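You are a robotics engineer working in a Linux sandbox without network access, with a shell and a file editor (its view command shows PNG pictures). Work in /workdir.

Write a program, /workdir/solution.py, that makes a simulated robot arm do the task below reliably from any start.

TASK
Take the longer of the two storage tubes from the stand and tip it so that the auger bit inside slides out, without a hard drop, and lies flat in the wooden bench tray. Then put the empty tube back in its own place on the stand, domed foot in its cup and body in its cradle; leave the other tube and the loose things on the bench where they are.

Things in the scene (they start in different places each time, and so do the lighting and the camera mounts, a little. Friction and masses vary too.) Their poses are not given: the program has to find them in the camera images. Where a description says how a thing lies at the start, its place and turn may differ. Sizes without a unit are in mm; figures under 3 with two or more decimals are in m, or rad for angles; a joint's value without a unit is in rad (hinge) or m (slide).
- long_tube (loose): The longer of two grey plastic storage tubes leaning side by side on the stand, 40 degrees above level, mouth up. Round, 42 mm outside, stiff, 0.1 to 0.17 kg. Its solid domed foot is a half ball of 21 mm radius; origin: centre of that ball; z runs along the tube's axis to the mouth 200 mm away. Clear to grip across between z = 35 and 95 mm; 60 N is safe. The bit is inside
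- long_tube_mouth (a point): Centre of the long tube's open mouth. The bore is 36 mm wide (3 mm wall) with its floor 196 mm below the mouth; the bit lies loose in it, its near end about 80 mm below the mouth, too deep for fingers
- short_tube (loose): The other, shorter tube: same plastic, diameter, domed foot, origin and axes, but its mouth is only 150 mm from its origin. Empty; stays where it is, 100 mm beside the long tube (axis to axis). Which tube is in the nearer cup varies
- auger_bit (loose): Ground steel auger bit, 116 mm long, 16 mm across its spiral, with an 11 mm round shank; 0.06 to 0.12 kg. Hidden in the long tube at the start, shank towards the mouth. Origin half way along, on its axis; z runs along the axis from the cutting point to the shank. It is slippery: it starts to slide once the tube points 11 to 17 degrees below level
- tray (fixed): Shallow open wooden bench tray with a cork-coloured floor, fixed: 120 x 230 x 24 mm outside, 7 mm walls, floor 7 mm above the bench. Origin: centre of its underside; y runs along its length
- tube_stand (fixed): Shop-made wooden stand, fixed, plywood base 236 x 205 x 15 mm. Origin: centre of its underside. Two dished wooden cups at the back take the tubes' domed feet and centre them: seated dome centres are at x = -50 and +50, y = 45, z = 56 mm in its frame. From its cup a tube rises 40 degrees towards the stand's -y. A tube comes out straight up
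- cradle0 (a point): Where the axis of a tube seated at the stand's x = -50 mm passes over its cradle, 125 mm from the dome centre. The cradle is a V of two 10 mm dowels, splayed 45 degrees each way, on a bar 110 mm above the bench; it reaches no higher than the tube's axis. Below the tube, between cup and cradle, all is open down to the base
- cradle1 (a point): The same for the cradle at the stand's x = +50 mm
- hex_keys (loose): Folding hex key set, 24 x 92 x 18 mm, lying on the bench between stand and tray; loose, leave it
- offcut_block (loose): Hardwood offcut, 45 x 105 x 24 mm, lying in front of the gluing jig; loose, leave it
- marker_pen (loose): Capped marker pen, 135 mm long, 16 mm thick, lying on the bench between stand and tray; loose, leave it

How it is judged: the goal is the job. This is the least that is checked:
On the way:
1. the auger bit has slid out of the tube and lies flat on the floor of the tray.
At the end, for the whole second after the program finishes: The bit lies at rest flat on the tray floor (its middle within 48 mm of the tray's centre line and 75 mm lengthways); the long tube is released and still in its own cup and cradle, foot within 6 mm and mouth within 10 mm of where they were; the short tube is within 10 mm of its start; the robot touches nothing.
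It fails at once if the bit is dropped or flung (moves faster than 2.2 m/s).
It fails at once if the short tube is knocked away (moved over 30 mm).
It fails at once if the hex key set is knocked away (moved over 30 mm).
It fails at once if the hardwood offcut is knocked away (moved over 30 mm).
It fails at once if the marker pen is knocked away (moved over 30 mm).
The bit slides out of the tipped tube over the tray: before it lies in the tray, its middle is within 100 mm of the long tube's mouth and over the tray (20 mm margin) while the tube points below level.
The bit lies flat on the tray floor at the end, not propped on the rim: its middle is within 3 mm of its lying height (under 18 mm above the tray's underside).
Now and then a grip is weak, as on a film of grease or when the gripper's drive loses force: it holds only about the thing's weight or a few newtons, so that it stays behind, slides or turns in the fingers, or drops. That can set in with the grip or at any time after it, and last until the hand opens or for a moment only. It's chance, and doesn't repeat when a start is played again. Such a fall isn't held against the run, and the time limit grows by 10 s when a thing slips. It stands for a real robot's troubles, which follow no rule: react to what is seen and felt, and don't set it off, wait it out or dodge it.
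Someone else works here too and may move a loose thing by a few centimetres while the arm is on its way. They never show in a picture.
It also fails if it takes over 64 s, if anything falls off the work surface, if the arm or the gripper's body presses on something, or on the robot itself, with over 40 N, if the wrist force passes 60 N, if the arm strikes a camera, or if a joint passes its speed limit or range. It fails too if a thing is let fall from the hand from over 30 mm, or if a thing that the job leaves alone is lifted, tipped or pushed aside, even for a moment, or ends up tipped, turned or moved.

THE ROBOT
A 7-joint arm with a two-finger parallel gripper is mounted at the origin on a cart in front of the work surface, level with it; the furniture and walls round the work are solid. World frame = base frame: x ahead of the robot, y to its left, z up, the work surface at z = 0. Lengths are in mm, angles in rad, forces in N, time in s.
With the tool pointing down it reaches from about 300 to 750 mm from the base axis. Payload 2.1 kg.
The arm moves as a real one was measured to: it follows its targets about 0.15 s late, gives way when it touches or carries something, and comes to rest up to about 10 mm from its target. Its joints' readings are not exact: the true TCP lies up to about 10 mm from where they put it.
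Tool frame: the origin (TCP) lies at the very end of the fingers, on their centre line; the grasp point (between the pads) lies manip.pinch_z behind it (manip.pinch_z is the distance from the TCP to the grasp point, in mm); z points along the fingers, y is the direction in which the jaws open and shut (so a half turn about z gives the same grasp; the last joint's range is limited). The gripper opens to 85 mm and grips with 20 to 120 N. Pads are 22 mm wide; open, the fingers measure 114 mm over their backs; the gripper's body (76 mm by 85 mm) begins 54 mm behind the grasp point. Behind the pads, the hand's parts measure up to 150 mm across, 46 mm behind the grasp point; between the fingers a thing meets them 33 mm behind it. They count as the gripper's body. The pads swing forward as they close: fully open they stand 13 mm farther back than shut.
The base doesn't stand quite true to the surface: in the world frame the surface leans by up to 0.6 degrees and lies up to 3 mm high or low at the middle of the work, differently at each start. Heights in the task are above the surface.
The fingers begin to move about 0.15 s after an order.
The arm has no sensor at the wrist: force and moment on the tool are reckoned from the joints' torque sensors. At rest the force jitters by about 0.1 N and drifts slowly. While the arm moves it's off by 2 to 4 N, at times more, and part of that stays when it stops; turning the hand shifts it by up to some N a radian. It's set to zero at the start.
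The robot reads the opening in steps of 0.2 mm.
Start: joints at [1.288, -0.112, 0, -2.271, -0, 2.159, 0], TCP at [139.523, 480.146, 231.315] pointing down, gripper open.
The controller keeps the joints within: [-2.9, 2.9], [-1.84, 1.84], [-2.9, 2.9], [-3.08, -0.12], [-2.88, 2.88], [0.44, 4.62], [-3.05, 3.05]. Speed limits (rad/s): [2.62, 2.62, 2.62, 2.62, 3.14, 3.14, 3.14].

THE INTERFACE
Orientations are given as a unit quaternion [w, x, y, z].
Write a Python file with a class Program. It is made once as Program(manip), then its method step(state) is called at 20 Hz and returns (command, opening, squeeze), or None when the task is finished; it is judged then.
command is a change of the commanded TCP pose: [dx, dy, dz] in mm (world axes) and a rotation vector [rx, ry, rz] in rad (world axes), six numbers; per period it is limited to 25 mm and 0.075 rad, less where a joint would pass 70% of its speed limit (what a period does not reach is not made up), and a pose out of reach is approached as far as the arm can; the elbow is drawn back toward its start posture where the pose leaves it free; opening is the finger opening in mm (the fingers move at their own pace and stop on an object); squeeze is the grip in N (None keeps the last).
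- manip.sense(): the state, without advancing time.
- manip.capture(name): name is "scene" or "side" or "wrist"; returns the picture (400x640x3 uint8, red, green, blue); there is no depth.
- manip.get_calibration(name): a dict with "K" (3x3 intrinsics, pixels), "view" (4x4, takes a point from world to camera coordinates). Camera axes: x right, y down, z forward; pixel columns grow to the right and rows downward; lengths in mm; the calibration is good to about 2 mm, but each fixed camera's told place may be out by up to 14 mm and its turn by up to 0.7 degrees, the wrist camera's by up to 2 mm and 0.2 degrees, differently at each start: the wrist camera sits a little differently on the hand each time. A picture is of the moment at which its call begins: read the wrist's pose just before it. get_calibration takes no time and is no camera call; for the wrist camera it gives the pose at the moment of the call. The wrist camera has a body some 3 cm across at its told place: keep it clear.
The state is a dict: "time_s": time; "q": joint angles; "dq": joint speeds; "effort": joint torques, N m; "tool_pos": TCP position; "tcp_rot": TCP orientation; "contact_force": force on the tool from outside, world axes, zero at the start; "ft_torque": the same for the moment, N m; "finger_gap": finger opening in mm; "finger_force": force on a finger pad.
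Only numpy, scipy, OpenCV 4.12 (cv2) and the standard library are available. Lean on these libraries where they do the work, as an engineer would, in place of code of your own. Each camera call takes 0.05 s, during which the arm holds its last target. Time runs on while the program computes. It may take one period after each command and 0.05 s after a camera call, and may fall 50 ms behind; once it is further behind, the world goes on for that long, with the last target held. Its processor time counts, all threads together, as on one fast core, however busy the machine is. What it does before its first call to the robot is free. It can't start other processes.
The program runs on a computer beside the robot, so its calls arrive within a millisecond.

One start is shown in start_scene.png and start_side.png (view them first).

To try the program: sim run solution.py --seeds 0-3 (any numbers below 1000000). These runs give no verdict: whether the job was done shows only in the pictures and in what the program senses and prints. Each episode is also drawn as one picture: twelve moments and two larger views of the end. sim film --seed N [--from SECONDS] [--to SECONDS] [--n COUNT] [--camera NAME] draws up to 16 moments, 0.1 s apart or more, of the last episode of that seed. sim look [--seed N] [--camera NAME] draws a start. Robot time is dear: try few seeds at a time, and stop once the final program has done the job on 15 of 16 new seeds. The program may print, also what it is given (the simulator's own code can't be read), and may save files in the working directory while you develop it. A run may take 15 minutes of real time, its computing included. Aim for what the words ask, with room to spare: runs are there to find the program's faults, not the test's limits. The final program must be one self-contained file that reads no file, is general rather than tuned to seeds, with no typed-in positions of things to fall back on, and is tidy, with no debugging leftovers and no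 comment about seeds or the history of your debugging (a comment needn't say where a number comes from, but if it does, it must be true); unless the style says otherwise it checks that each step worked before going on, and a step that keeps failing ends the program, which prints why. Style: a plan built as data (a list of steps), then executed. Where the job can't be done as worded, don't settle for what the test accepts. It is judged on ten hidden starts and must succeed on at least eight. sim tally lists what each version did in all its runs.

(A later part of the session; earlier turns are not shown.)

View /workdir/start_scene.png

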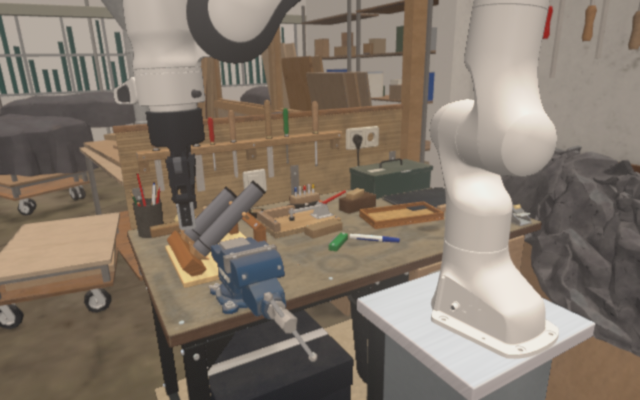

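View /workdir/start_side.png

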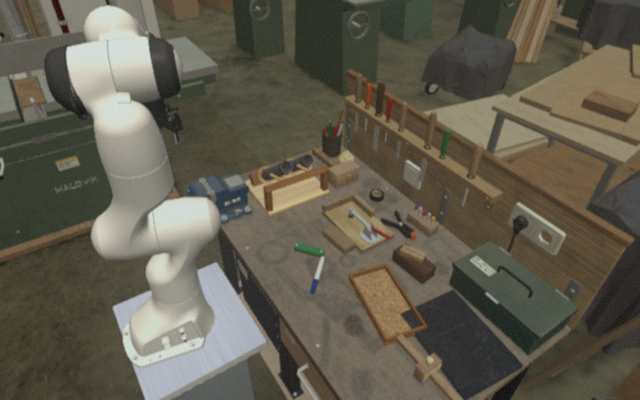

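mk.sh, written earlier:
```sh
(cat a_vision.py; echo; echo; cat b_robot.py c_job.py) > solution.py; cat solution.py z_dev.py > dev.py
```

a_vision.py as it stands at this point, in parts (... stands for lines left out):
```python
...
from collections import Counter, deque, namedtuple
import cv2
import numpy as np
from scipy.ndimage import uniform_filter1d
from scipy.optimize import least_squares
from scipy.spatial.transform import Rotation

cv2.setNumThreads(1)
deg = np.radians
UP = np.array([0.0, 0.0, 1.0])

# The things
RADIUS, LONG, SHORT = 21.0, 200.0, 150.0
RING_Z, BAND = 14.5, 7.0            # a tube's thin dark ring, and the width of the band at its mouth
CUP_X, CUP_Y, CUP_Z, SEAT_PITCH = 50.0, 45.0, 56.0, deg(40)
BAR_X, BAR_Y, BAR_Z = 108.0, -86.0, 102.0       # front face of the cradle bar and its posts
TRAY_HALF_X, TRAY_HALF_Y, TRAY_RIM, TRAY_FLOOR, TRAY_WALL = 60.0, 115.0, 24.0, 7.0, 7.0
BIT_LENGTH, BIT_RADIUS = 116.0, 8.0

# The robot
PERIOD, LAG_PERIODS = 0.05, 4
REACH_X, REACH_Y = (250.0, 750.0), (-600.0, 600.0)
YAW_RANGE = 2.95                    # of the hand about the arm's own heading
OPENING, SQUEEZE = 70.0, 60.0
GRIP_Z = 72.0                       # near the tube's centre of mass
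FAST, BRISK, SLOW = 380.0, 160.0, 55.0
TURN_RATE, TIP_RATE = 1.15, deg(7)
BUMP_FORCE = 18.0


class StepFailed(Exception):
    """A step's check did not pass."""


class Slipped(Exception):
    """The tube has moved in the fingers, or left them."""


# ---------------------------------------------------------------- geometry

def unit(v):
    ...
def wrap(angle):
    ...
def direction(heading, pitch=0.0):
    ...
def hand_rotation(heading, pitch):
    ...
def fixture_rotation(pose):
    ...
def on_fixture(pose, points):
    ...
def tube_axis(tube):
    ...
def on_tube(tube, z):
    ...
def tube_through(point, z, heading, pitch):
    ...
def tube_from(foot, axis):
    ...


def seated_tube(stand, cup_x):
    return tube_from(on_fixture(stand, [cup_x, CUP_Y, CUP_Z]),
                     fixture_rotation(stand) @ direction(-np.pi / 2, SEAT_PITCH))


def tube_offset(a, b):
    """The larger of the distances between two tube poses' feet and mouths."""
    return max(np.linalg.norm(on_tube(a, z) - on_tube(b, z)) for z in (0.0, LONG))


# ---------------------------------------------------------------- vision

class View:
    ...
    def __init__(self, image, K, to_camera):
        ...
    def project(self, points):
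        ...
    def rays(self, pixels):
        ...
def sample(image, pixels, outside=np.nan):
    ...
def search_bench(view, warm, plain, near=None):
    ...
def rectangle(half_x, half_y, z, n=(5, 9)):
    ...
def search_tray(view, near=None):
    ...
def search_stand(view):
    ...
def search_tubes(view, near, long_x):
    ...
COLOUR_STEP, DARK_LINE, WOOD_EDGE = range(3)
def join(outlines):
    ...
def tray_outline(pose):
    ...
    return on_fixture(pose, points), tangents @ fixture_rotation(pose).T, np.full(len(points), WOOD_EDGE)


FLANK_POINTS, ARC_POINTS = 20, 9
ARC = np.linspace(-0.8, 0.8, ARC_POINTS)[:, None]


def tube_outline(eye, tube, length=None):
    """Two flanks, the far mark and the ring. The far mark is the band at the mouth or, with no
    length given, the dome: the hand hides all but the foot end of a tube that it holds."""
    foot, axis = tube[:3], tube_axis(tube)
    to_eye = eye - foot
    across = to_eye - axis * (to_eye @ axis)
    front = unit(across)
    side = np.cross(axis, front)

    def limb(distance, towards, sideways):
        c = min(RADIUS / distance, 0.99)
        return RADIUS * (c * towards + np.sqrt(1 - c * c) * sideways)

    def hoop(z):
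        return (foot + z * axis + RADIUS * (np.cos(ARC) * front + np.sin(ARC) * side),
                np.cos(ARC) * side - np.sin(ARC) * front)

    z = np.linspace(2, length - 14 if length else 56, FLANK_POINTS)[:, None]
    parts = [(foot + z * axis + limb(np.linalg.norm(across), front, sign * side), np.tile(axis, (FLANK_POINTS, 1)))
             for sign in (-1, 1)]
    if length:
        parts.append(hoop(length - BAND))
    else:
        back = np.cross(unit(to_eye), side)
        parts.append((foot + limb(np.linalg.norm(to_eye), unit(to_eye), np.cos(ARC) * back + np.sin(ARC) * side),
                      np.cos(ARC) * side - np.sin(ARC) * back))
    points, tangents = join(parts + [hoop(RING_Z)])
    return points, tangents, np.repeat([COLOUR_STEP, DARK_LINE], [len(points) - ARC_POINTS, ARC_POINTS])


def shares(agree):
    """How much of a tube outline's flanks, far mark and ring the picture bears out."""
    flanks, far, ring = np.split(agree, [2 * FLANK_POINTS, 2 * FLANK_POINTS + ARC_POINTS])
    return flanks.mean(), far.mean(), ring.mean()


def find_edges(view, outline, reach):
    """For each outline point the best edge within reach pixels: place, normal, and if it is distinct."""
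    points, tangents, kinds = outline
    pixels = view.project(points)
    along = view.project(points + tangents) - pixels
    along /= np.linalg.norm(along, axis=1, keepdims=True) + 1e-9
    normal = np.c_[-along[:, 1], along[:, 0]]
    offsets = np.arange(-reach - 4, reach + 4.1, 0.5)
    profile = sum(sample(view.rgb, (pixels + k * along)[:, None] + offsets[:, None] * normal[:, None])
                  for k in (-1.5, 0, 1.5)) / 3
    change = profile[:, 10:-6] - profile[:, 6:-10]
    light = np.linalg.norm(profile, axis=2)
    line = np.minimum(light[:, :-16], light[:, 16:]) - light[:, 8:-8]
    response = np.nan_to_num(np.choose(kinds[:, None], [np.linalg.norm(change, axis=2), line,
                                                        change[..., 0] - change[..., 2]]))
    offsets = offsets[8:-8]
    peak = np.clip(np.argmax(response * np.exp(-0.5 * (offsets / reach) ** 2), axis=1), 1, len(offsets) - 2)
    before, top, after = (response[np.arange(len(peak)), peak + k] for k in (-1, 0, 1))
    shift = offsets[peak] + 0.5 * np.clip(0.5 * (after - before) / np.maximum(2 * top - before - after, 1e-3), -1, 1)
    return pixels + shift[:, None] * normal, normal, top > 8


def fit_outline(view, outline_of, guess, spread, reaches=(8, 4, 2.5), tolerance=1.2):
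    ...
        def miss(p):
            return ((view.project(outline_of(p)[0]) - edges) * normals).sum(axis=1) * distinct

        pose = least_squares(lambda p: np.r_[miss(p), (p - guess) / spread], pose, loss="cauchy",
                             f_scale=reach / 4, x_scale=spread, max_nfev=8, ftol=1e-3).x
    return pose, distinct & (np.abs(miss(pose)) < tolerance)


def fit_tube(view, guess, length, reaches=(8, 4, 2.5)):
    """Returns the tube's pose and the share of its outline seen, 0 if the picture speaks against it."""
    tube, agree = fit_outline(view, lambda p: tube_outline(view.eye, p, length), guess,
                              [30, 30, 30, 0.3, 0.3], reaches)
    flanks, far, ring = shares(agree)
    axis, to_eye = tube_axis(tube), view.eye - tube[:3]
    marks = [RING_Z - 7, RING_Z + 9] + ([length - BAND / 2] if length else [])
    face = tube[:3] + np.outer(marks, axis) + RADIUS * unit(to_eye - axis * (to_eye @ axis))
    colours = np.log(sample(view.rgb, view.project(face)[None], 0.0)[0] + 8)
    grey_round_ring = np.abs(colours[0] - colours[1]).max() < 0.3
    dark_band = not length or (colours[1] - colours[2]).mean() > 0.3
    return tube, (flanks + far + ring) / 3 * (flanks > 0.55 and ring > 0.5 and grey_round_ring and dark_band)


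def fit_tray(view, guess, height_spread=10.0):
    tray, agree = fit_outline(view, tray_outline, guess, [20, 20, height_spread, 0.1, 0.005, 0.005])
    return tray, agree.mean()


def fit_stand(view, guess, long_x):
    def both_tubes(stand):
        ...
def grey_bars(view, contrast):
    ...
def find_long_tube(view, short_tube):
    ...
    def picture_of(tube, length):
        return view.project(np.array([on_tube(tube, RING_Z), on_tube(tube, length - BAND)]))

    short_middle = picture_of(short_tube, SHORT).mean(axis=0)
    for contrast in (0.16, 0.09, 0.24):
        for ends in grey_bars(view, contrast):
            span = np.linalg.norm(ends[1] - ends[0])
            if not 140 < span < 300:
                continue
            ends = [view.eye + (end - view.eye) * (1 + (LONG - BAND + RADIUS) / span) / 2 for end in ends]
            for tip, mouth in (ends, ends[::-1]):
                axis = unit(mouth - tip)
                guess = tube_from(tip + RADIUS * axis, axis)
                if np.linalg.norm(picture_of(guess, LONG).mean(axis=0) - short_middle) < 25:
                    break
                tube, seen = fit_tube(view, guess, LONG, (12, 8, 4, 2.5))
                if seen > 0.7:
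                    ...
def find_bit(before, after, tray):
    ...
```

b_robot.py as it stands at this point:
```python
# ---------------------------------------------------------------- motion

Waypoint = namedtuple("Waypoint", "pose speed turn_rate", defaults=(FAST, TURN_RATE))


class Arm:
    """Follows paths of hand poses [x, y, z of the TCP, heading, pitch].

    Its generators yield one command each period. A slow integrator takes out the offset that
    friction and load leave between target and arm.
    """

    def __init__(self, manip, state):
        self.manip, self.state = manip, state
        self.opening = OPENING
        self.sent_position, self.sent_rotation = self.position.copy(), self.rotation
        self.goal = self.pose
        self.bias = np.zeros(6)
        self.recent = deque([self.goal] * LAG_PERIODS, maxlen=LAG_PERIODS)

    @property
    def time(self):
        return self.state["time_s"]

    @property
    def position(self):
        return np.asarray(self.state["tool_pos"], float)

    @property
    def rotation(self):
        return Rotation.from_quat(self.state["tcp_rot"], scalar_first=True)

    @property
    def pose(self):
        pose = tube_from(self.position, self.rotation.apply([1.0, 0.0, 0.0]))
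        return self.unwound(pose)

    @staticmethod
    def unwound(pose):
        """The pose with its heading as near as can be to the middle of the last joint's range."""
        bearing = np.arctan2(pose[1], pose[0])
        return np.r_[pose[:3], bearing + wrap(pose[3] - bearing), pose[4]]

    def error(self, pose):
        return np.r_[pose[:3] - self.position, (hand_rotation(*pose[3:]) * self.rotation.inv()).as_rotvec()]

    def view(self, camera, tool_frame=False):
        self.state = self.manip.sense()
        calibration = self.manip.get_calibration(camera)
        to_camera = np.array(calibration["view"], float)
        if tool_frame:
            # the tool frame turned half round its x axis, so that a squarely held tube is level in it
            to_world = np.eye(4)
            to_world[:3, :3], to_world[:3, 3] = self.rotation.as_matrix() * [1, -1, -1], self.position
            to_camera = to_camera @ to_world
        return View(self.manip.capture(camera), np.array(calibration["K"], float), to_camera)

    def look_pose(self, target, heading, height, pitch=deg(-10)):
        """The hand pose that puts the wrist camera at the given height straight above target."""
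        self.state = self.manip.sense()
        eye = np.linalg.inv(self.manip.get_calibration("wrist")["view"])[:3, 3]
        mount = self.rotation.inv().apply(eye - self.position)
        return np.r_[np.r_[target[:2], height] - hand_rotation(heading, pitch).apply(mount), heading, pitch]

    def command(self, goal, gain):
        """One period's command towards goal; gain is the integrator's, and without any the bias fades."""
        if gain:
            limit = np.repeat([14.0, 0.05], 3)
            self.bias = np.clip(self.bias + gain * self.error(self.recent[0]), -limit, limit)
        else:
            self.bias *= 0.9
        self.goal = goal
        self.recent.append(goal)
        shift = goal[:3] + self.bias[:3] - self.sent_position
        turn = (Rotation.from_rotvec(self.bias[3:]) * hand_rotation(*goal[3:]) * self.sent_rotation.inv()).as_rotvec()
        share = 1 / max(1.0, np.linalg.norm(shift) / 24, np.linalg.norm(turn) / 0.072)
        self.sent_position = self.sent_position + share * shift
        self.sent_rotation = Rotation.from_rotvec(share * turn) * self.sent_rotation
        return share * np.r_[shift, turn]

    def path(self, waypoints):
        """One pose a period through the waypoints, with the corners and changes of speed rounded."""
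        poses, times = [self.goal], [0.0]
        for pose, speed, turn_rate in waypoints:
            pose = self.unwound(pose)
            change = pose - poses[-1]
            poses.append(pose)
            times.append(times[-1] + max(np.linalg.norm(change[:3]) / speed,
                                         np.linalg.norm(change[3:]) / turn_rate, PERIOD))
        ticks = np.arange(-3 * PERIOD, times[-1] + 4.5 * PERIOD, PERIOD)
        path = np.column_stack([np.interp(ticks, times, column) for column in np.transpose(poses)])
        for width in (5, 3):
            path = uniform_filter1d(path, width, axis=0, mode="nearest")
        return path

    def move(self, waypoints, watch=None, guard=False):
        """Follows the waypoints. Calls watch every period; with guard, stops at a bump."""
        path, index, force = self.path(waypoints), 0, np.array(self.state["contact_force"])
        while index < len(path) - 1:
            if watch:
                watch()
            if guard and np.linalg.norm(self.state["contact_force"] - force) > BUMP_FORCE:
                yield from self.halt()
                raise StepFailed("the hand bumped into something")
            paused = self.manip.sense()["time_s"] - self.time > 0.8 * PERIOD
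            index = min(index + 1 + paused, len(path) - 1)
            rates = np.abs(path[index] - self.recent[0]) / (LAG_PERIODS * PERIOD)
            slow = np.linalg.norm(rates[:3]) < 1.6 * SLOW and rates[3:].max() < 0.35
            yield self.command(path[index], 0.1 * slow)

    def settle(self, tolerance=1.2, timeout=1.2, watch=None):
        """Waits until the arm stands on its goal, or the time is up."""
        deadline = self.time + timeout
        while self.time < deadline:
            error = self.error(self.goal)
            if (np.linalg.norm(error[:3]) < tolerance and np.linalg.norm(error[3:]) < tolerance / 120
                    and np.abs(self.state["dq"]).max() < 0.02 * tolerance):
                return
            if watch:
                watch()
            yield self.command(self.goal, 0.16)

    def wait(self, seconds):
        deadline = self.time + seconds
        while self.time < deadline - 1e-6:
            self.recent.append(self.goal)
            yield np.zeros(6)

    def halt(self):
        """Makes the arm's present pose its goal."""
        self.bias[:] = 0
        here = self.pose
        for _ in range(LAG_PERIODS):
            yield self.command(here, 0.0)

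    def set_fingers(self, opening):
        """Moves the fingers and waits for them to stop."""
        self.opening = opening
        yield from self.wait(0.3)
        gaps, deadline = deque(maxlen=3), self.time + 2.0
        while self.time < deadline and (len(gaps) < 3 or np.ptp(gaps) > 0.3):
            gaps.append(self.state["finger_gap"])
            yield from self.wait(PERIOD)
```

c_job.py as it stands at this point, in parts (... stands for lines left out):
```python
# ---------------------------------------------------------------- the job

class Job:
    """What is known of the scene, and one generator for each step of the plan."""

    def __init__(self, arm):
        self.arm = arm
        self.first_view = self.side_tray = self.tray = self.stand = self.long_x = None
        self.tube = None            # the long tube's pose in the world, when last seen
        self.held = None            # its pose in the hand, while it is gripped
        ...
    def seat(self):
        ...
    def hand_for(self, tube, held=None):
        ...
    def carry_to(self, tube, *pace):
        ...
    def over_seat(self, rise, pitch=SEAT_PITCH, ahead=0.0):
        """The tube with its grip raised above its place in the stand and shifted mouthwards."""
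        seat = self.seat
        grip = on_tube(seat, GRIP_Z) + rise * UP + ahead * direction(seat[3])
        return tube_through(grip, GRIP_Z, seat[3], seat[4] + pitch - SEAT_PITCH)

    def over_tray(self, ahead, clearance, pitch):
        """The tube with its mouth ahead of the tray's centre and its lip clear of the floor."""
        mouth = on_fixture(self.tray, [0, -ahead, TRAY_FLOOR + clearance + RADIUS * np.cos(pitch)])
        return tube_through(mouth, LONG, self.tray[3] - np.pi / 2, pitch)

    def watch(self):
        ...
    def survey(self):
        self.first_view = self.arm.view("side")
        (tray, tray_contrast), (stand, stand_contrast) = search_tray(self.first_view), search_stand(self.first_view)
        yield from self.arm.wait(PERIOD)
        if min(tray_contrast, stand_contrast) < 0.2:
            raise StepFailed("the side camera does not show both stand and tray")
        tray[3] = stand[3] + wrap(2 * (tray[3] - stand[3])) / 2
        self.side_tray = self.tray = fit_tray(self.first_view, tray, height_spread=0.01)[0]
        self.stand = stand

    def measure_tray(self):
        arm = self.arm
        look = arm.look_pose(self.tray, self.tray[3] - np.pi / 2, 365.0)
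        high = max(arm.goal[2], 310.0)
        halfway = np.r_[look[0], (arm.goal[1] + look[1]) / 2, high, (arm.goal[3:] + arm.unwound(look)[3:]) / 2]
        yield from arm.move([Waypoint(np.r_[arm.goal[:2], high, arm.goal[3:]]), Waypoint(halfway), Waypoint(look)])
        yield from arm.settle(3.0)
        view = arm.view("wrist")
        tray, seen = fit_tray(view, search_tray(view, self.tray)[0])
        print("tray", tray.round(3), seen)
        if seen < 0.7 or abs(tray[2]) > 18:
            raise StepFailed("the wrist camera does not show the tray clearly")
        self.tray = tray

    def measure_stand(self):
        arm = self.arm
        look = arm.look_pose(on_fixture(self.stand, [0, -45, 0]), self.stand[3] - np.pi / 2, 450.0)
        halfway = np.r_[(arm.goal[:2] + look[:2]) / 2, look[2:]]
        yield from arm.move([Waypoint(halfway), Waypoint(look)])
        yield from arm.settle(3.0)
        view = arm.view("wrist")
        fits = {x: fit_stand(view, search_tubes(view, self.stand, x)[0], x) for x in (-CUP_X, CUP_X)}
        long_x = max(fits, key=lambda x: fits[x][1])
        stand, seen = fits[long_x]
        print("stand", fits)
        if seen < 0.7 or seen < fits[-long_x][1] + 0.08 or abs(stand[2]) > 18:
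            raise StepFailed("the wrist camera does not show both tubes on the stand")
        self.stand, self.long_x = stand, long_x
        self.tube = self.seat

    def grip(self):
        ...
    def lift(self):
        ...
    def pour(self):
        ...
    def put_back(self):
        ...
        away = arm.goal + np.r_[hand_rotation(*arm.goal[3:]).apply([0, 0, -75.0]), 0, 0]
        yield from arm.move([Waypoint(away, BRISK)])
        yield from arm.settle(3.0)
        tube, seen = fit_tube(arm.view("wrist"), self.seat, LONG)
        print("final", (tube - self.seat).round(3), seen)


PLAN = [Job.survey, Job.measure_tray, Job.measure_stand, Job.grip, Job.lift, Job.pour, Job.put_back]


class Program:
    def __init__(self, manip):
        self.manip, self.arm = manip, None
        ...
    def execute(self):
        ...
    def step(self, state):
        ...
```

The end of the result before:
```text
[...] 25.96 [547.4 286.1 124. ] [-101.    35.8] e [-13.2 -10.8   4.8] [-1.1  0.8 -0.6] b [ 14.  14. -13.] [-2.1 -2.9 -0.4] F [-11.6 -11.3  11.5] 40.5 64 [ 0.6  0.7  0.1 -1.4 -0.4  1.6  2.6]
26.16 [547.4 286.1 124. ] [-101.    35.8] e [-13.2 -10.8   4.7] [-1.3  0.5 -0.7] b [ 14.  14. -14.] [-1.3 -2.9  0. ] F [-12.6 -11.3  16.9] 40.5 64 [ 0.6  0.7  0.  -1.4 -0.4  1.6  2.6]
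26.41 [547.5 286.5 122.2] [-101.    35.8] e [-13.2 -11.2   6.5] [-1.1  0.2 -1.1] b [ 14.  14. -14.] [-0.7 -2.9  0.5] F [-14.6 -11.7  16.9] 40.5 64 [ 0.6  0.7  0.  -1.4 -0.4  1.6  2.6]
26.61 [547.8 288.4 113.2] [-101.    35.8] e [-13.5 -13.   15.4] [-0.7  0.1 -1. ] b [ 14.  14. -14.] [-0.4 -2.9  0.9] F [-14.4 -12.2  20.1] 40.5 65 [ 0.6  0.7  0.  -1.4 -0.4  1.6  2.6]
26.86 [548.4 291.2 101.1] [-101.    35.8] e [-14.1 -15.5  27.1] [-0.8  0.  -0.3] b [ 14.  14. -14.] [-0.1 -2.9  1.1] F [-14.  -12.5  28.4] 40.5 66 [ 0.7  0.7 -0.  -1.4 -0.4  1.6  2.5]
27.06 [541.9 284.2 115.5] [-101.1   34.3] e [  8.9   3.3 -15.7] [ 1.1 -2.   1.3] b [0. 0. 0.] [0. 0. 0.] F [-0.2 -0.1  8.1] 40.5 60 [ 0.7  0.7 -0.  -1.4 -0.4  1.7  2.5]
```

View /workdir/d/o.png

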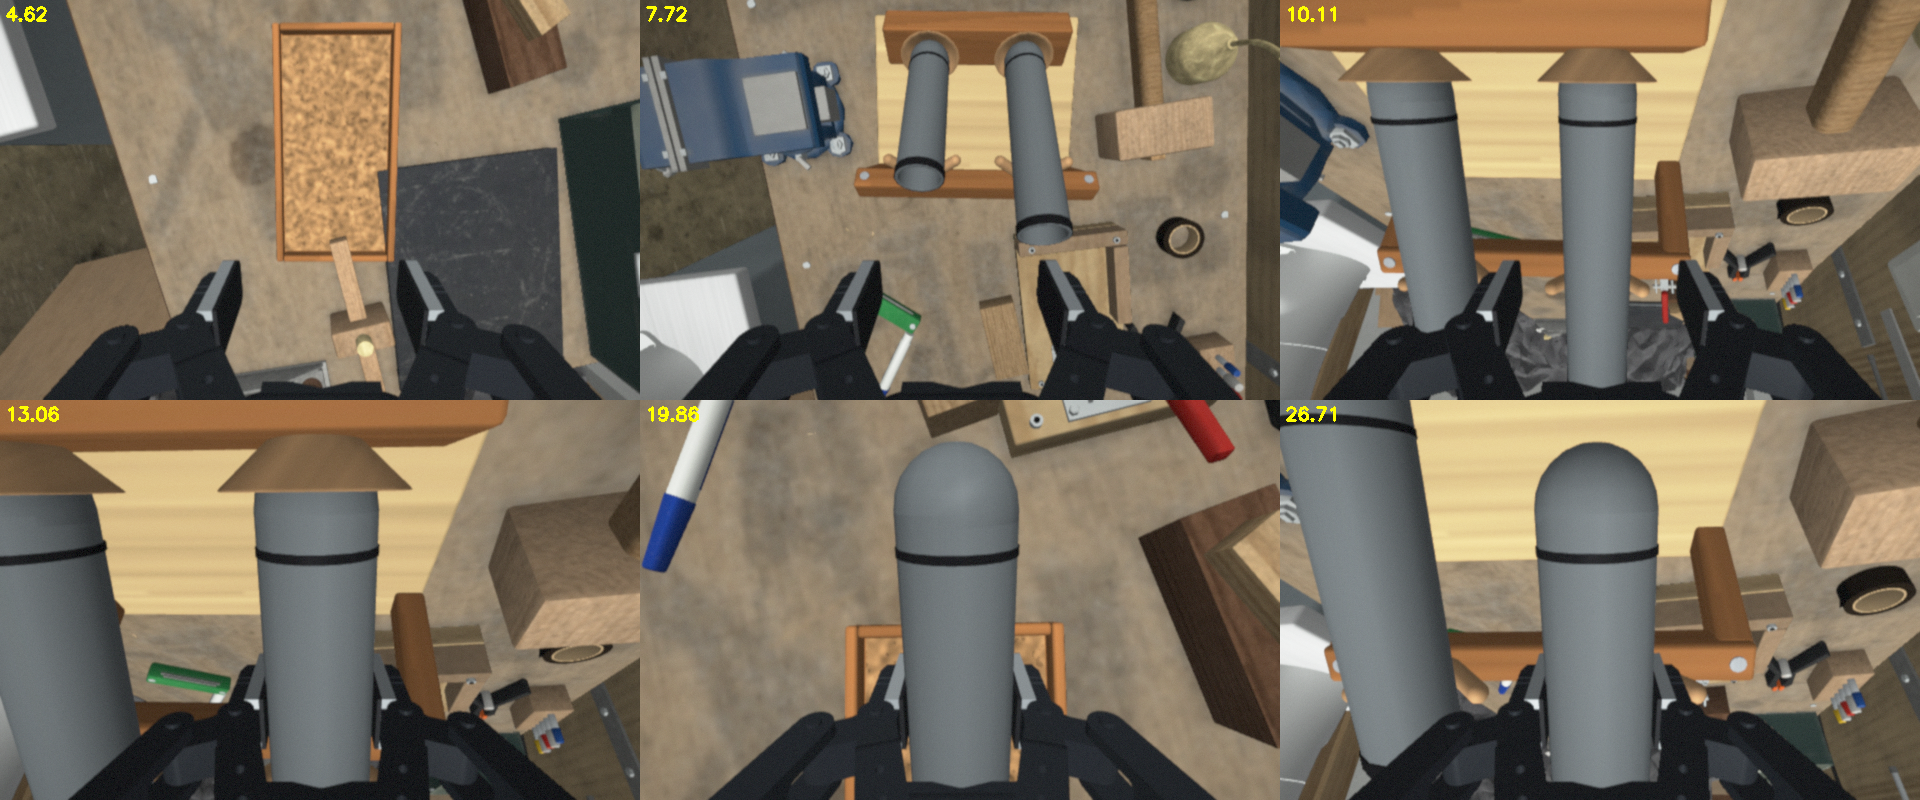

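```bash
cd /workdir; sim film --seed 0 --from 18.4 --to 22.4 --n 12 --camera side
```

```text
picture: /workdir/pics/part_0_0.png
```

View /workdir/pics/part_0_0.png

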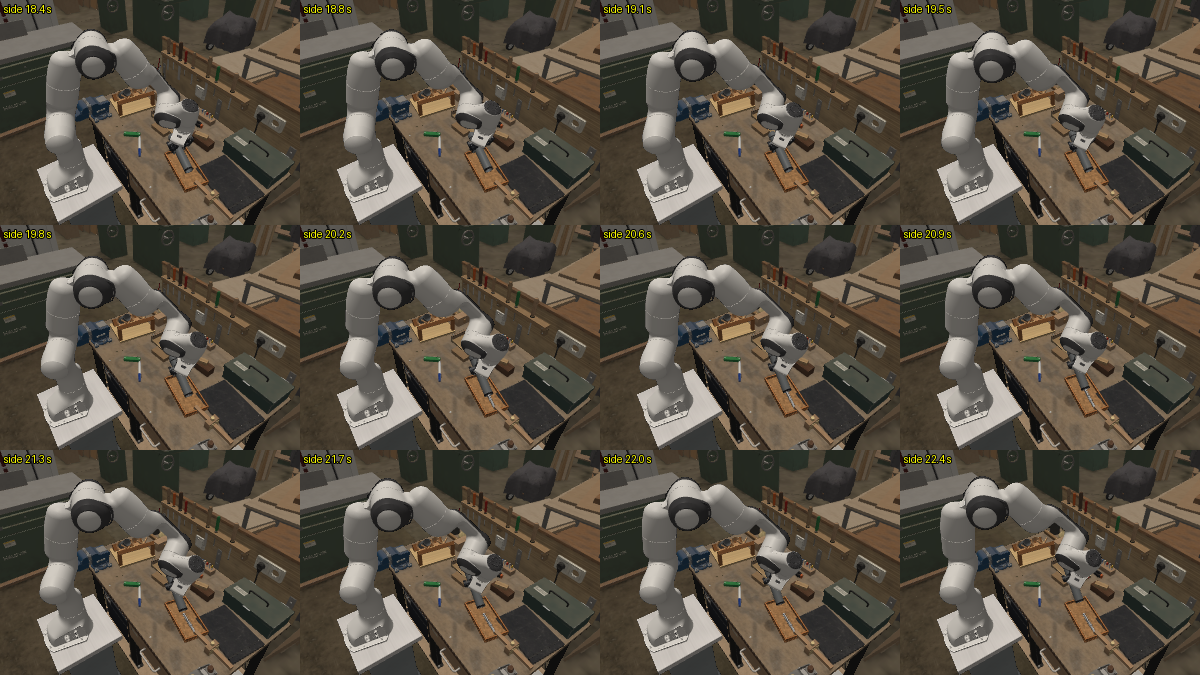

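```bash
cd /workdir; python3 - <<'E'
s=open('a_vision.py').read()
s=s.replace("RING_Z, BAND = 14.5, 7.0            # a tube's thin dark ring, and the width of the band at its mouth",
"RING_Z, RING_WIDTH, BAND = 14.5, 2.9, 7.0       # a tube's dark ring, and the dark band at its mouth")
s=s.replace("GRIP_Z = 72.0                       # near the tube's centre of mass","""GRIP_Z = 72.0                       # near the tube's centre of mass
GRIP_SLANT = deg(15)                # the hand leans less than the tube, which keeps the elbow bent
STAND_OFF = 70.0                    # from where the tube is measured before the hand closes in""")
a=s.index("    offsets = np.arange(-reach - 4");b=s.index("    peak = np.clip")
s=s[:a]+'''    distance = np.linalg.norm(points[-1] - view.eye)
    width = 2 * int(np.clip(RING_WIDTH * view.K[0, 0] / distance, 1, 20)) + 1       # in half pixels
    pad = width + 4
    offsets = 0.5 * np.arange(-2 * reach - pad, 2 * reach + pad + 1)
    profile = sum(sample(view.rgb, (pixels + k * along)[:, None] + offsets[:, None] * normal[:, None])
                  for k in (-1.5, 0, 1.5)) / 3
    change = profile[:, pad + 2:2 - pad] - profile[:, pad - 2:-2 - pad]
    light = uniform_filter1d(np.nan_to_num(np.linalg.norm(profile, axis=2)), width, axis=1)
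    line = np.minimum(light[:, :-2 * pad], light[:, 2 * pad:]) - light[:, pad:-pad]
    response = np.nan_to_num(np.choose(kinds[:, None], [np.linalg.norm(change, axis=2), line,
                                                        change[..., 0] - change[..., 2]]))
    offsets = offsets[pad:-pad]
'''+s[b:]
a=s.index("def tube_outline");b=s.index("def shares")
s=s[:a]+'''def facing(eye, tube):
    """The unit vector from a tube's axis towards the eye, and the eye's distance from the axis."""
    axis, to_eye = tube_axis(tube), eye - tube[:3]
    across = to_eye - axis * (to_eye @ axis)
    return unit(across), np.linalg.norm(across)


def face_colours(view, tube, zs):
    """The colours at the given places along the side that the tube turns to the camera."""
    face = tube[:3] + np.outer(zs, tube_axis(tube)) + RADIUS * facing(view.eye, tube)[0]
    return sample(view.rgb, view.project(face)[None])[0]


def tube_outline(eye, tube, length=None):
    """Two flanks, the far mark and the ring. The far mark is the band at the mouth or, with no
    length given, the dome: from close up the hand hides the mouth end."""
    foot, axis = tube[:3], tube_axis(tube)
    front, distance = facing(eye, tube)
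    side = np.cross(axis, front)

    def limb(eye_distance, towards, sideways):
        c = min(RADIUS / eye_distance, 0.99)
        return RADIUS * (c * towards + np.sqrt(1 - c * c) * sideways)

    def hoop(z):
        return (foot + z * axis + (RADIUS + 0.5) * (np.cos(ARC) * front + np.sin(ARC) * side),
                np.cos(ARC) * side - np.sin(ARC) * front)

    z = np.linspace(4, length - 14 if length else 80, FLANK_POINTS)[:, None]
    parts = [(foot + z * axis + limb(distance, front, sign * side), np.tile(axis, (FLANK_POINTS, 1)))
             for sign in (-1, 1)]
    if length:
        parts.append(hoop(length - BAND))
    else:
        to_eye = eye - foot
        back = np.cross(unit(to_eye), side)
        parts.append((foot + limb(np.linalg.norm(to_eye), unit(to_eye), np.cos(ARC) * back + np.sin(ARC) * side),
                      np.cos(ARC) * side - np.sin(ARC) * back))
    points, tangents = join(parts + [hoop(RING_Z)])
    return points, tangents, np.repeat([COLOUR_STEP, DARK_LINE], [len(points) - ARC_POINTS, ARC_POINTS])


'''+s[b:]
a=s.index("def fit_tube");b=s.index("def fit_tray")
s=s[:a]+'''def fit_tube(view, guess, length=None, reaches=(8, 4, 2.5)):
    """The tube's pose near guess, or None if the picture does not bear one out."""
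    tube, agree = fit_outline(view, lambda p: tube_outline(view.eye, p, length), guess,
                              [30, 30, 30, 0.3, 0.3], reaches)
    flanks, far, ring = shares(agree)
    below_ring, above_ring, band = np.log(face_colours(view, tube, [RING_Z - 7, RING_Z + 9, LONG - BAND / 2]) + 8)
    if not (flanks > 0.55 and ring > 0.5 and np.abs(below_ring - above_ring).max() < 0.3):
        return None
    if length and not (far > 0.3 and (above_ring - band).mean() > 0.3):
        return None
    return tube


def refind_tube(view, last):
    """The pose of a tube seen from close up that may have slid and turned far from its last pose."""
    tube = fit_tube(view, last)
    if tube is not None:
        return tube
    for turn in deg([0, -14, 14, -28, 28]):
        guess = tube_through(on_tube(last, GRIP_Z), GRIP_Z, last[3], last[4] + turn)
        guess, _ = fit_outline(view, lambda p: [part[:2 * FLANK_POINTS] for part in tube_outline(view.eye, p)],
                               guess, [10, 10, 10, 0.1, 0.3], (16, 8, 4))
        zs = np.arange(-50.0, 100.0)
        light = np.linalg.norm(face_colours(view, guess, zs), axis=1)
        dip = np.nan_to_num(np.minimum(light[:-8], light[8:]) / (light[4:-4] + 15))
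        guess[:3] = on_tube(guess, zs[4 + np.argmax(dip)] - RING_Z)
        tube = fit_tube(view, guess)
        if tube is not None:
            return tube
    return None


'''+s[b:]
s=s.replace('''                tube, seen = fit_tube(view, guess, LONG, (12, 8, 4, 2.5))
                if seen > 0.7:''','''                tube = fit_tube(view, guess, LONG, (12, 8, 4, 2.5))
                if tube is not None:''')
s=s.replace('''def tube_offset(a, b):
    """The larger of the distances between two tube poses' feet and mouths."""
    return max(np.linalg.norm(on_tube(a, z) - on_tube(b, z)) for z in (0.0, LONG))''','''def tube_offset(a, b):
    """How far apart two tube poses are, at the foot or at the cradle's place, whichever is more."""
    return max(np.linalg.norm(on_tube(a, z) - on_tube(b, z)) for z in (0.0, CRADLE_Z))''')
s=s.replace("CUP_X, CUP_Y, CUP_Z, SEAT_PITCH = 50.0, 45.0, 56.0, deg(40)","CUP_X, CUP_Y, CUP_Z, CRADLE_Z, SEAT_PITCH = 50.0, 45.0, 56.0, 125.0, deg(40)")
open('a_vision.py','w').write(s)

s=open('b_robot.py').read()
s=s.replace('''    Its generators yield one command each period. A slow integrator takes out the offset that
    friction and load leave between target and arm.''','''    Its generators yield one command each period. While the arm moves slowly, an integrator takes
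    out the offset that friction, load and the controller's limits leave between target and arm.''')
a=s.index('''        """One period's command''');b=s.index("        self.goal = goal\n")
s=s[:a]+'''        """One period's command towards goal; gain is the integrator's."""
        if np.abs(self.state["dq"]).max() < 0.45:
            limit = np.repeat([8.0, 0.03], 3)
            self.bias += gain * np.clip(self.error(self.recent[0]), -limit, limit)
'''+s[b:]
a=s.index("        path, index, force");b=s.index("    def settle")
s=s[:a]+'''        force = np.array(self.state["contact_force"])
        for pose in self.path(waypoints):
            if watch:
                watch()
            if guard and np.linalg.norm(self.state["contact_force"] - force) > BUMP_FORCE:
                yield from self.halt()
                raise StepFailed("the hand bumped into something")
            slow = np.linalg.norm(pose[:3] - self.recent[0][:3]) < 1.3 * SLOW * LAG_PERIODS * PERIOD
            yield self.command(pose, 0.08 * slow)

'''+s[b:]
s=s.replace('''        self.bias[:] = 0
        here = self.pose
        for _ in range(LAG_PERIODS):
''','''        here = self.pose
        self.recent.extend([here] * LAG_PERIODS)
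        for _ in range(LAG_PERIODS):
''')
s=s.replace("def settle(self, tolerance=1.2, timeout=1.2, watch=None):","def settle(self, tolerance, watch=None, timeout=1.5):").replace("0.02 * tolerance","0.025 * tolerance").replace("tolerance / 120","tolerance / 100")
s=s.replace('''    def look_pose''','''    def to_world(self, held):
        """The world pose of a tube whose pose is given in the turned tool frame."""
        rotation = self.rotation.as_matrix() * [1, -1, -1]
        return tube_from(self.position + rotation @ held[:3], rotation @ tube_axis(held))

    def look_pose''')
s=s.replace('''        self.state = self.manip.sense()
        calibration =''','''        """Takes a picture. With tool_frame its calibration refers to the tool frame turned half
        round its x axis, in which the fingers point down and a squarely held tube is level."""
        self.state = self.manip.sense()
        calibration =''').replace("            # the tool frame turned half round its x axis, so that a squarely held tube is level in it\n","")
open('b_robot.py','w').write(s)
E
cat > c_job.py <<'E'
# ---------------------------------------------------------------- the job

def hand_for(tube, held):
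    """The hand pose that brings a tube, which has the pose held in the hand, to the pose tube."""
    heading, pitch = tube[3] - held[3], tube[4] - held[4]
    return np.r_[tube[:3] - hand_rotation(heading, pitch).apply(held[:3] * [1, -1, -1]), heading, pitch]


def backed_off(hand, distance):
    return hand - np.r_[hand_rotation(*hand[3:]).apply([0.0, 0.0, distance]), 0, 0]


class Job:
    """What is known of the scene, and one generator for each step of the plan."""

    def __init__(self, arm):
        self.arm = arm
        self.first_view = self.side_tray = self.tray = self.stand = None
        self.seat = self.short_tube = None      # the tubes' places on the stand
        self.tube = None            # the long tube's pose while it lies free and is known
        self.held = None            # its pose in the hand while it is gripped
        self.picked_at = None       # its pose when it was last gripped
        self.slips = 0              # in the present grip
        self.regrip = False         # the present grip is not to be trusted with the pouring
        self.poured = False
        self.last_watch = 0.0

    # Poses of the tube

    @property
    def carried(self):
        return self.arm.to_world(self.held)

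    def over_seat(self, rise, ahead, pitch=SEAT_PITCH):
        """The tube with its grip raised above its place in the stand and shifted mouthwards."""
        grip = on_tube(self.seat, GRIP_Z) + rise * UP + ahead * direction(self.seat[3])
        return tube_through(grip, GRIP_Z, self.seat[3], self.seat[4] + pitch - SEAT_PITCH)

    def over_tray(self, ahead, clearance, pitch):
        """The tube with its mouth ahead of the tray's centre and its lip clear of the floor."""
        mouth = on_fixture(self.tray, [0, -ahead, TRAY_FLOOR + clearance + RADIUS * np.cos(pitch)])
        return tube_through(mouth, LONG, self.tray[3] - np.pi / 2, pitch)

    def from_seat(self):
        """The carried tube's grip against its place in the stand: ahead, aside, above."""
        offset = on_tube(self.carried, GRIP_Z) - on_tube(self.seat, GRIP_Z)
        return Rotation.from_euler("z", -self.seat[3]).apply(offset)

    def near_stand(self):
        return self.from_seat()[0] < 190

    def above_seat(self):
        ahead, aside, above = self.from_seat()
        return (-15 < ahead < 35 and abs(aside) < 12 and above > -6 and self.carried[2] > self.seat[2] - 6
                and abs(wrap(self.carried[3] - self.seat[3])) < deg(6))

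    def mouth_in_tray(self):
        """How far ahead of the tray's centre the mouth is, if it is low in the tray and in line with it."""
        x, y, z = (on_tube(self.carried, LONG) - self.tray[:3]) @ fixture_rotation(self.tray)
        in_line = abs(wrap(self.carried[3] - self.tray[3] + np.pi / 2)) < deg(20)
        return -y if in_line and abs(x) < 35 and abs(y) < 90 and z < 62 else None

    # Carrying

    def carry(self, stations, guard=False):
        """Takes the tube through stations of (tube pose, speed[, turn rate]), watching the grip."""
        waypoints = [Waypoint(hand_for(tube, self.held), *pace) for tube, *pace in stations]
        yield from self.arm.move(waypoints, self.watch_grip, guard)

    def way_up(self):
        """Stations that raise the tube from where it is until it may travel, mouth up."""
        tube = self.carried
        if self.above_seat():
            stations = [(15, 5, SEAT_PITCH, SLOW), (45, 10, SEAT_PITCH, BRISK), (100, 15, deg(18), BRISK)]
            above = self.from_seat()[2]
            return [(self.over_seat(rise, ahead, pitch), speed) for rise, ahead, pitch, speed in stations
                    if rise > above or rise == 100]
        grip = on_tube(tube, GRIP_Z)
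        height = on_tube(self.seat, GRIP_Z)[2] + 110 if self.near_stand() else 110.0
        if grip[2] > height - 25:
            return []
        return [(tube + np.r_[20 * UP, 0, 0], SLOW),
                (tube_through(np.r_[grip[:2], height], GRIP_Z, tube[3], deg(10)), BRISK)]

    def tube_between_fingers(self):
        return abs(self.arm.state["finger_gap"] - 2 * RADIUS) < 4.5

    def watch_grip(self):
        if not self.tube_between_fingers():
            raise Slipped("the fingers have lost the tube")
        if self.arm.time - self.last_watch > 0.3:
            self.last_watch = self.arm.time
            held = fit_tube(self.arm.view("wrist", tool_frame=True), self.held, reaches=(6, 2.5))
            if held is None or tube_offset(held, self.held) > 3.0:
                raise Slipped("the tube has moved in the fingers")

    # The steps

    def survey(self):
        self.first_view = self.arm.view("side")
        (tray, tray_contrast), (stand, stand_contrast) = search_tray(self.first_view), search_stand(self.first_view)
        yield from self.arm.wait(PERIOD)
        if min(tray_contrast, stand_contrast) < 0.2:
            raise StepFailed("the side camera does not show both stand and tray")
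        tray[3] = stand[3] + wrap(2 * (tray[3] - stand[3])) / 2      # its -y the way the tubes point
        self.side_tray = self.tray = fit_tray(self.first_view, tray, height_spread=0.01)[0]
        self.stand = stand

    def look_down(self, target, heading, height):
        """Goes, above everything on the bench, to see target from the given camera height."""
        arm = self.arm
        look = arm.unwound(arm.look_pose(target, heading, height))
        up = np.r_[arm.goal[:2], max(arm.goal[2], 230.0), arm.goal[3:]]
        halfway = (up + look) / 2
        halfway[:2] *= (np.linalg.norm(up[:2]) + np.linalg.norm(look[:2])) / np.linalg.norm(up[:2] + look[:2])
        halfway[2] = max(halfway[2], 300.0) if np.linalg.norm(up[:2] - look[:2]) > 100 else halfway[2]
        yield from arm.move([Waypoint(up), Waypoint(halfway), Waypoint(look)])
        yield from arm.settle(5.0)
        return arm.view("wrist")

    def measure_tray(self):
        view = yield from self.look_down(self.tray, self.tray[3] - np.pi / 2, 375.0)
        tray, seen = fit_tray(view, search_tray(view, self.tray)[0])
        if seen < 0.7 or abs(tray[2]) > 18:
            raise StepFailed("the wrist camera does not show the tray clearly")
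        self.tray = tray

    def measure_stand(self):
        view = yield from self.look_down(on_fixture(self.stand, [0, -45, 0]), self.stand[3] - np.pi / 2, 450.0)
        fits = {x: fit_stand(view, search_tubes(view, self.stand, x)[0], x) for x in (-CUP_X, CUP_X)}
        long_x = max(fits, key=lambda x: fits[x][1])
        stand, seen = fits[long_x]
        if seen < max(0.75, fits[-long_x][1] + 0.05) or abs(stand[2]) > 18:
            raise StepFailed("the wrist camera does not show both tubes on the stand")
        self.stand = stand
        self.tube = self.seat = seated_tube(stand, long_x)
        self.short_tube = seated_tube(stand, -long_x)

    def find_tube(self):
        """Looks where the hand last had the tube, then along the bench."""
        stand = on_fixture(self.stand, [0, -45, 0])
        here = self.arm.position + 20 * direction(self.arm.goal[3])
        places = sorted((stand + share * (self.tray[:3] - stand) for share in (0, 0.35, 0.7, 1)),
                        key=lambda place: np.linalg.norm(place[:2] - here[:2]))
        for place in [here] + places:
            view = yield from self.look_down(place, self.seat[3], 450.0)
            self.tube = fit_tube(view, self.seat, LONG)
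            if self.tube is None:
                self.tube = find_long_tube(view, self.short_tube)
            if self.tube is not None:
                return
        raise StepFailed("the long tube is nowhere to be seen")

    def grip(self):
        arm, tube, self.tube = self.arm, self.tube, None
        seated = tube_offset(tube, self.seat) < 8
        slant = max(GRIP_SLANT, tube[4] - deg(35))
        aim = tube_through((arm.manip.pinch_z - (0 if seated else 4)) * UP, GRIP_Z, 0.0, slant)
        for _ in range(3):
            hand = arm.unwound(backed_off(hand_for(tube, aim), STAND_OFF))
            if abs(hand[3] - np.arctan2(hand[1], hand[0])) > YAW_RANGE or slant > 2 * GRIP_SLANT:
                raise StepFailed("the tube lies so that the hand cannot take it")
            above = np.r_[hand[:2], (hand[2] + max(hand[2], arm.goal[2])) / 2, hand[3:]]
            yield from arm.move([Waypoint(above, 280.0), Waypoint(hand, 280.0)])
            yield from arm.settle(3.0)
            expected, tube = tube, refind_tube(arm.view("wrist"), tube)
            if tube is None:
                raise StepFailed("the tube is not where it was seen")
            if tube_offset(tube, expected) < 10:
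                break
        hand = hand_for(tube, aim)
        yield from arm.move([Waypoint(backed_off(hand, 30), BRISK / 1.5), Waypoint(hand, SLOW)], guard=True)
        yield from arm.settle(1.2)
        before = refind_tube(arm.view("wrist", tool_frame=True), aim)
        if before is None or tube_offset(before, aim) > 10:
            raise StepFailed("the tube is not between the fingers")
        if self.picked_at is None:
            self.seat = arm.to_world(before)
        self.picked_at = arm.to_world(before)
        yield from arm.set_fingers(0.0)
        held = refind_tube(arm.view("wrist", tool_frame=True), before)
        if held is None or not self.tube_between_fingers():
            yield from self.let_go()
            raise StepFailed("the fingers did not close on the tube")
        self.held, self.slips, self.regrip = held, 0, False

    def carry_to_tray(self):
        if self.mouth_in_tray() is None:
            stations = self.way_up()
            if self.near_stand():
                stations.append((self.over_seat(95, 200, deg(10)), 280.0))
            yield from self.carry(stations + [(self.over_tray(12, 55, deg(2)), 280.0)])
            yield from self.arm.settle(5.0, self.watch_grip)
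            yield from self.carry([(self.over_tray(12, 15, deg(-5)), SLOW, 0.3)], guard=True)
            yield from self.arm.settle(2.0, self.watch_grip)
        if self.mouth_in_tray() is None:
            raise StepFailed("the mouth did not come over the tray")

    def pour(self):
        """Tips slowly with the lip just off the floor, then draws the tube back from under the bit."""
        ahead, pitch = min(self.mouth_in_tray(), 12.0), self.carried[4]
        stations = [(self.over_tray(ahead, 8, min(pitch, deg(-9))), SLOW, 2 * TIP_RATE),
                    (self.over_tray(ahead, 7, min(pitch, deg(-25))), SLOW, TIP_RATE),
                    (self.over_tray(min(ahead, -55), 6, deg(-30)), SLOW),
                    (self.over_tray(-85, 24, deg(-32)), SLOW),
                    (self.over_tray(-100, 50, deg(-30)), BRISK)]
        yield from self.carry(stations, guard=True)

    def check_bit(self):
        yield from self.carry([(self.over_tray(-140, 100, deg(5)), 280.0)])
        yield from self.arm.settle(15.0, self.watch_grip)
        ends = find_bit(self.first_view, self.arm.view("side"), self.side_tray)
        if ends is None:
            raise StepFailed("no bit has appeared in the tray")
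        if (np.abs(ends) > [TRAY_HALF_X - 3, TRAY_HALF_Y - 3]).any():
            raise StepFailed("the bit lies on the tray's rim")
        self.poured = True

    def carry_to_stand(self):
        if not self.above_seat():
            stations = self.way_up()
            if not self.near_stand():
                stations.append((self.over_seat(95, 200, deg(10)), 280.0))
            yield from self.carry(stations + [(self.over_seat(100, 15, deg(20)), 280.0)])
            yield from self.arm.settle(8.0, self.watch_grip)
        if self.from_seat()[2] > 35:
            yield from self.carry([(self.over_seat(35, 10), BRISK / 1.5, 0.7)], guard=True)
            yield from self.arm.settle(2.5, self.watch_grip)
        if not self.above_seat():
            raise StepFailed("the tube did not come over its place")

    def seat_tube(self):
        yield from self.carry([(self.over_seat(12, 4), SLOW), (self.over_seat(1.5, 1), SLOW / 2)], guard=True)
        yield from self.arm.settle(1.2, self.watch_grip, timeout=0.7)
        if tube_offset(self.carried, self.seat) > 6:
            raise StepFailed("the tube has not gone down into cup and cradle")

    def let_go(self):
        self.held = None
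        yield from self.arm.set_fingers(OPENING)
        yield from self.arm.move([Waypoint(backed_off(self.arm.goal, STAND_OFF), BRISK / 1.5)])

    def check_stand(self):
        yield from self.arm.settle(3.0)
        self.tube = refind_tube(self.arm.view("wrist"), self.seat)
        if self.tube is None or tube_offset(self.tube, self.seat) > 5:
            self.tube = None
            raise StepFailed("the tube is not in its cup and cradle")
        if not self.poured:
            raise Regrip("the tube is back on the stand for a fresh grip")

    def recover(self):
        """After a slip: sees how the tube sits now, and whether the grip will do to go on with."""
        arm = self.arm
        yield from arm.halt()
        self.slips += 1
        held = refind_tube(arm.view("wrist", tool_frame=True), self.held) if self.tube_between_fingers() else None
        print("   recover", arm.time, self.held.round(2), held, arm.state["finger_gap"], arm.state["finger_force"])
        if held is None:
            yield from self.let_go()
            return
        self.held = held
        if min(tube_offset(self.carried, place) for place in (self.picked_at, self.seat)) < 6:
            yield from self.let_go()
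        elif not self.poured and self.mouth_in_tray() is None:
            pinch = arm.manip.pinch_z * UP - on_tube(held, GRIP_Z)
            askew = abs(held[4] - GRIP_SLANT) > deg(14) or abs(pinch[0]) > 22 or pinch[2] > 12
            self.regrip = askew or self.slips > 1 or self.near_stand()


# ---------------------------------------------------------------- the plan

Step = namedtuple("Step", "name action due fall_back")


def always(job):
    return True


def holding(job):
    return job.held is not None


def pouring(job):
    return holding(job) and not job.poured and not job.regrip


PLAN = [
    Step("survey", Job.survey, always, "survey"),
    Step("measure tray", Job.measure_tray, always, "measure tray"),
    Step("measure stand", Job.measure_stand, always, "measure stand"),
    Step("find tube", Job.find_tube, lambda job: not holding(job) and job.tube is None, "find tube"),
    Step("grip", Job.grip, lambda job: not holding(job) and not job.finished(), "find tube"),
    Step("carry to tray", Job.carry_to_tray, pouring, "carry to tray"),
    Step("pour", Job.pour, pouring, "carry to tray"),
    Step("check bit", Job.check_bit, pouring, "carry to tray"),
    Step("carry to stand", Job.carry_to_stand, holding, "carry to stand"),
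    Step("seat tube", Job.seat_tube, holding, "carry to stand"),
    Step("let go", Job.let_go, holding, "let go"),
    Step("check stand", Job.check_stand, lambda job: job.tube is None, "find tube"),
]
AFTER_SLIP = "find tube"
TRIES = 3


class Program:
    """Executes PLAN. A step that is not due is skipped; one that fails sends the plan back."""

    def __init__(self, manip):
        self.manip, self.arm = manip, None
        self.commands = self.execute()

    def execute(self):
        job, failures = Job(self.arm), Counter()
        self.job = job
        place = {step.name: index for index, step in enumerate(PLAN)}
        index = 0
        while index < len(PLAN):
            step = PLAN[index]
            index += 1
            if not step.due(job):
                continue
            print(f"{self.arm.time:5.1f} s  {step.name}")
            try:
                yield from step.action(job)
            except Slipped as reason:
                print(f"{self.arm.time:5.1f} s  {step.name}: {reason}")
                yield from job.recover()
                index = place[AFTER_SLIP]
            except Regrip:
                index = place["grip"]
            except StepFailed as reason:
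                print(f"{self.arm.time:5.1f} s  {step.name}: {reason}")
                failures[step.name] += 1
                if failures[step.name] == TRIES:
                    print(f"Giving up: '{step.name}' failed {TRIES} times.")
                    return
                index = place[step.fall_back]
        print("Done: the bit lies in the tray and the tube is back on the stand.")

    def step(self, state):
        self.arm = self.arm or Arm(self.manip, state)
        self.arm.state = state
        command = next(self.commands, None)
        return None if command is None else (command, self.arm.opening, SQUEEZE)
E
python3 - <<'E'
s=open('c_job.py').read()
s=s.replace('''    # Poses of the tube
''','''    def finished(self):
        return self.poured and self.tube is not None and tube_offset(self.tube, self.seat) < 5

    # Poses of the tube
''')
open('c_job.py','w').write(s)
s=open('a_vision.py').read()
s=s.replace('''class Slipped(Exception):''','''class Regrip(Exception):
    """The tube was put back full, to be gripped afresh."""


class Slipped(Exception):''')
open('a_vision.py','w').write(s)
E
cat >> z_dev.py <<'E'
def _wrap(name, f):
    g = getattr(Job, name)
    def h(j):
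        try:
            yield from g(j)
        finally:
            try: print('      ', f(j))
            except Exception as e: pass
    for i, st in enumerate(PLAN):
        if st.action is g: PLAN[i] = st._replace(action=h)
_wrap('measure_tray', lambda j: j.tray.round(3))
_wrap('measure_stand', lambda j: (j.stand.round(3), j.seat.round(3)))
_wrap('find_tube', lambda j: j.tube.round(3))
_wrap('grip', lambda j: (j.seat.round(3), j.held.round(3), j.arm.state['finger_gap']))
_wrap('check_bit', lambda j: find_bit(j.first_view, View(*(lambda s:(s[1],s[2]['K'],s[2]['view']))(j.arm.manip.shots[-1])), j.side_tray).round().tolist())
_wrap('seat_tube', lambda j: ((j.carried - j.seat).round(3), j.arm.state['contact_force'].round(1)))
_wrap('check_stand', lambda j: ((j.tube - j.seat).round(3), tube_offset(j.tube, j.seat).round(1)))
E
sh mk.sh; sim run dev.py --seeds 0-2
```

```text
seed 0: ran (37.22 s, 0.27 s of it while the program computed)
  peaks (forces smoothed over 0.04 s; joint_speed as a share of its limit): {'wrist_N': 3.94, 'joint_speed': 0.61}
  printed:
    tag 71c4
      0.0 s  survey
      0.2 s  measure tray
           [ 446.734 -264.906    1.765   -0.248   -0.003   -0.   ]
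      4.8 s  measure stand
           (array([509.368, 329.831,   8.522,  -0.155,   0.004,  -0.009]), array([565.197, 366.337,  65.192,  -1.733,   0.693]))
      7.5 s  grip
           (array([563.306, 369.24 ,  64.68 ,  -1.738,   0.681]), array([-70.992,   0.837,  -1.013,   0.001,   0.253]), 40.0)
     13.7 s  carry to tray
     20.3 s  pour
     26.2 s  check bit
           [[1.0, -89.0], [6.0, 25.0]]
     27.4 s  carry to stand
     31.8 s  seat tube
           (array([-0.637, -1.187,  1.509,  0.   , -0.001]), array([-1.2, -7. ,  0.2]))
     33.8 s  let go
     35.4 s  check stand
           (array([ 0.361, -0.575,  0.194, -0.001,  0.003]), np.float64(0.7))
    Done: the bit lies in the tray and the tube is back on the stand.
seed 1: ran (37.27 s, 0.22 s of it while the program computed)
  peaks (forces smoothed over 0.04 s; joint_speed as a share of its limit): {'wrist_N': 3.98, 'joint_speed': 0.56}
  printed:
    tag bb95
      0.0 s  survey
      0.1 s  measure tray
           [ 435.012 -273.413    1.092    0.114   -0.002   -0.   ]
      4.7 s  measure stand
           (array([498.689, 328.275,   2.94 ,   0.031,  -0.004,  -0.004]), array([547.036, 375.067,  58.923,  -1.543,   0.703]))
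      7.2 s  grip
           (array([544.097, 378.468,  58.85 ,  -1.545,   0.7  ]), array([-70.327,  -1.73 ,  -0.244,   0.008,   0.258]), 40.0)
     13.0 s  carry to tray
     19.8 s  pour
     25.6 s  check bit
           [[2.0, -105.0], [6.0, 9.0]]
     26.7 s  carry to stand
     31.7 s  seat tube
           (array([ 0.386, -0.68 ,  1.17 , -0.002, -0.002]), array([-4.6,  4.8, -2.7]))
     33.7 s  let go
     35.3 s  check stand
           (array([ 0.438,  0.115,  0.258,  0.001, -0.012]), np.float64(1.3))
    Done: the bit lies in the tray and the tube is back on the stand.
seed 2: ran (36.31 s, 0.16 s of it while the program computed)
  peaks (forces smoothed over 0.04 s; joint_speed as a share of its limit): {'wrist_N': 7.28, 'joint_speed': 0.5}
  printed:
    tag 1204
      0.0 s  survey
      0.2 s  measure tray
           [ 459.307 -256.169   -2.201   -0.092   -0.002   -0.001]
      4.7 s  measure stand
           (array([491.768, 307.045,   3.939,  -0.052,   0.006,  -0.016]), array([543.154, 349.056,  60.996,  -1.635,   0.691]))
      7.1 s  grip
           (array([540.155, 351.158,  60.792,  -1.635,   0.696]), array([-70.122,   0.613,   0.137,  -0.002,   0.242]), 40.160000000000004)
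     12.8 s  carry to tray
     18.8 s  pour
     24.7 s  check bit
           [[4.0, -105.0], [8.0, 9.0]]
     25.8 s  carry to stand
     26.4 s  carry to stand: the tube has moved in the fingers
       recover 26.6583 [-70.12   0.61   0.14  -0.     0.24] [-70.0451815    0.69972026   0.32028329  -0.0026695    0.24513518] 40.160000000000004 60.70840241343831
     26.7 s  carry to stand
     31.0 s  seat tube
           (array([-0.754, -1.483,  2.26 , -0.002, -0.001]), array([-2.7,  0.1, -0.8]))
     32.9 s  let go
     34.5 s  check stand
           (array([ 0.723, -0.742,  0.398, -0.001, -0.008]), np.float64(1.5))
    Done: the bit lies in the tray and the tube is back on the stand.
seed 0 drawn, picture: /workdir/pics/film_12_0.png
seed 1 drawn, picture: /workdir/pics/film_12_1.png
seed 2 drawn, picture: /workdir/pics/film_12_2.png
3 run
```

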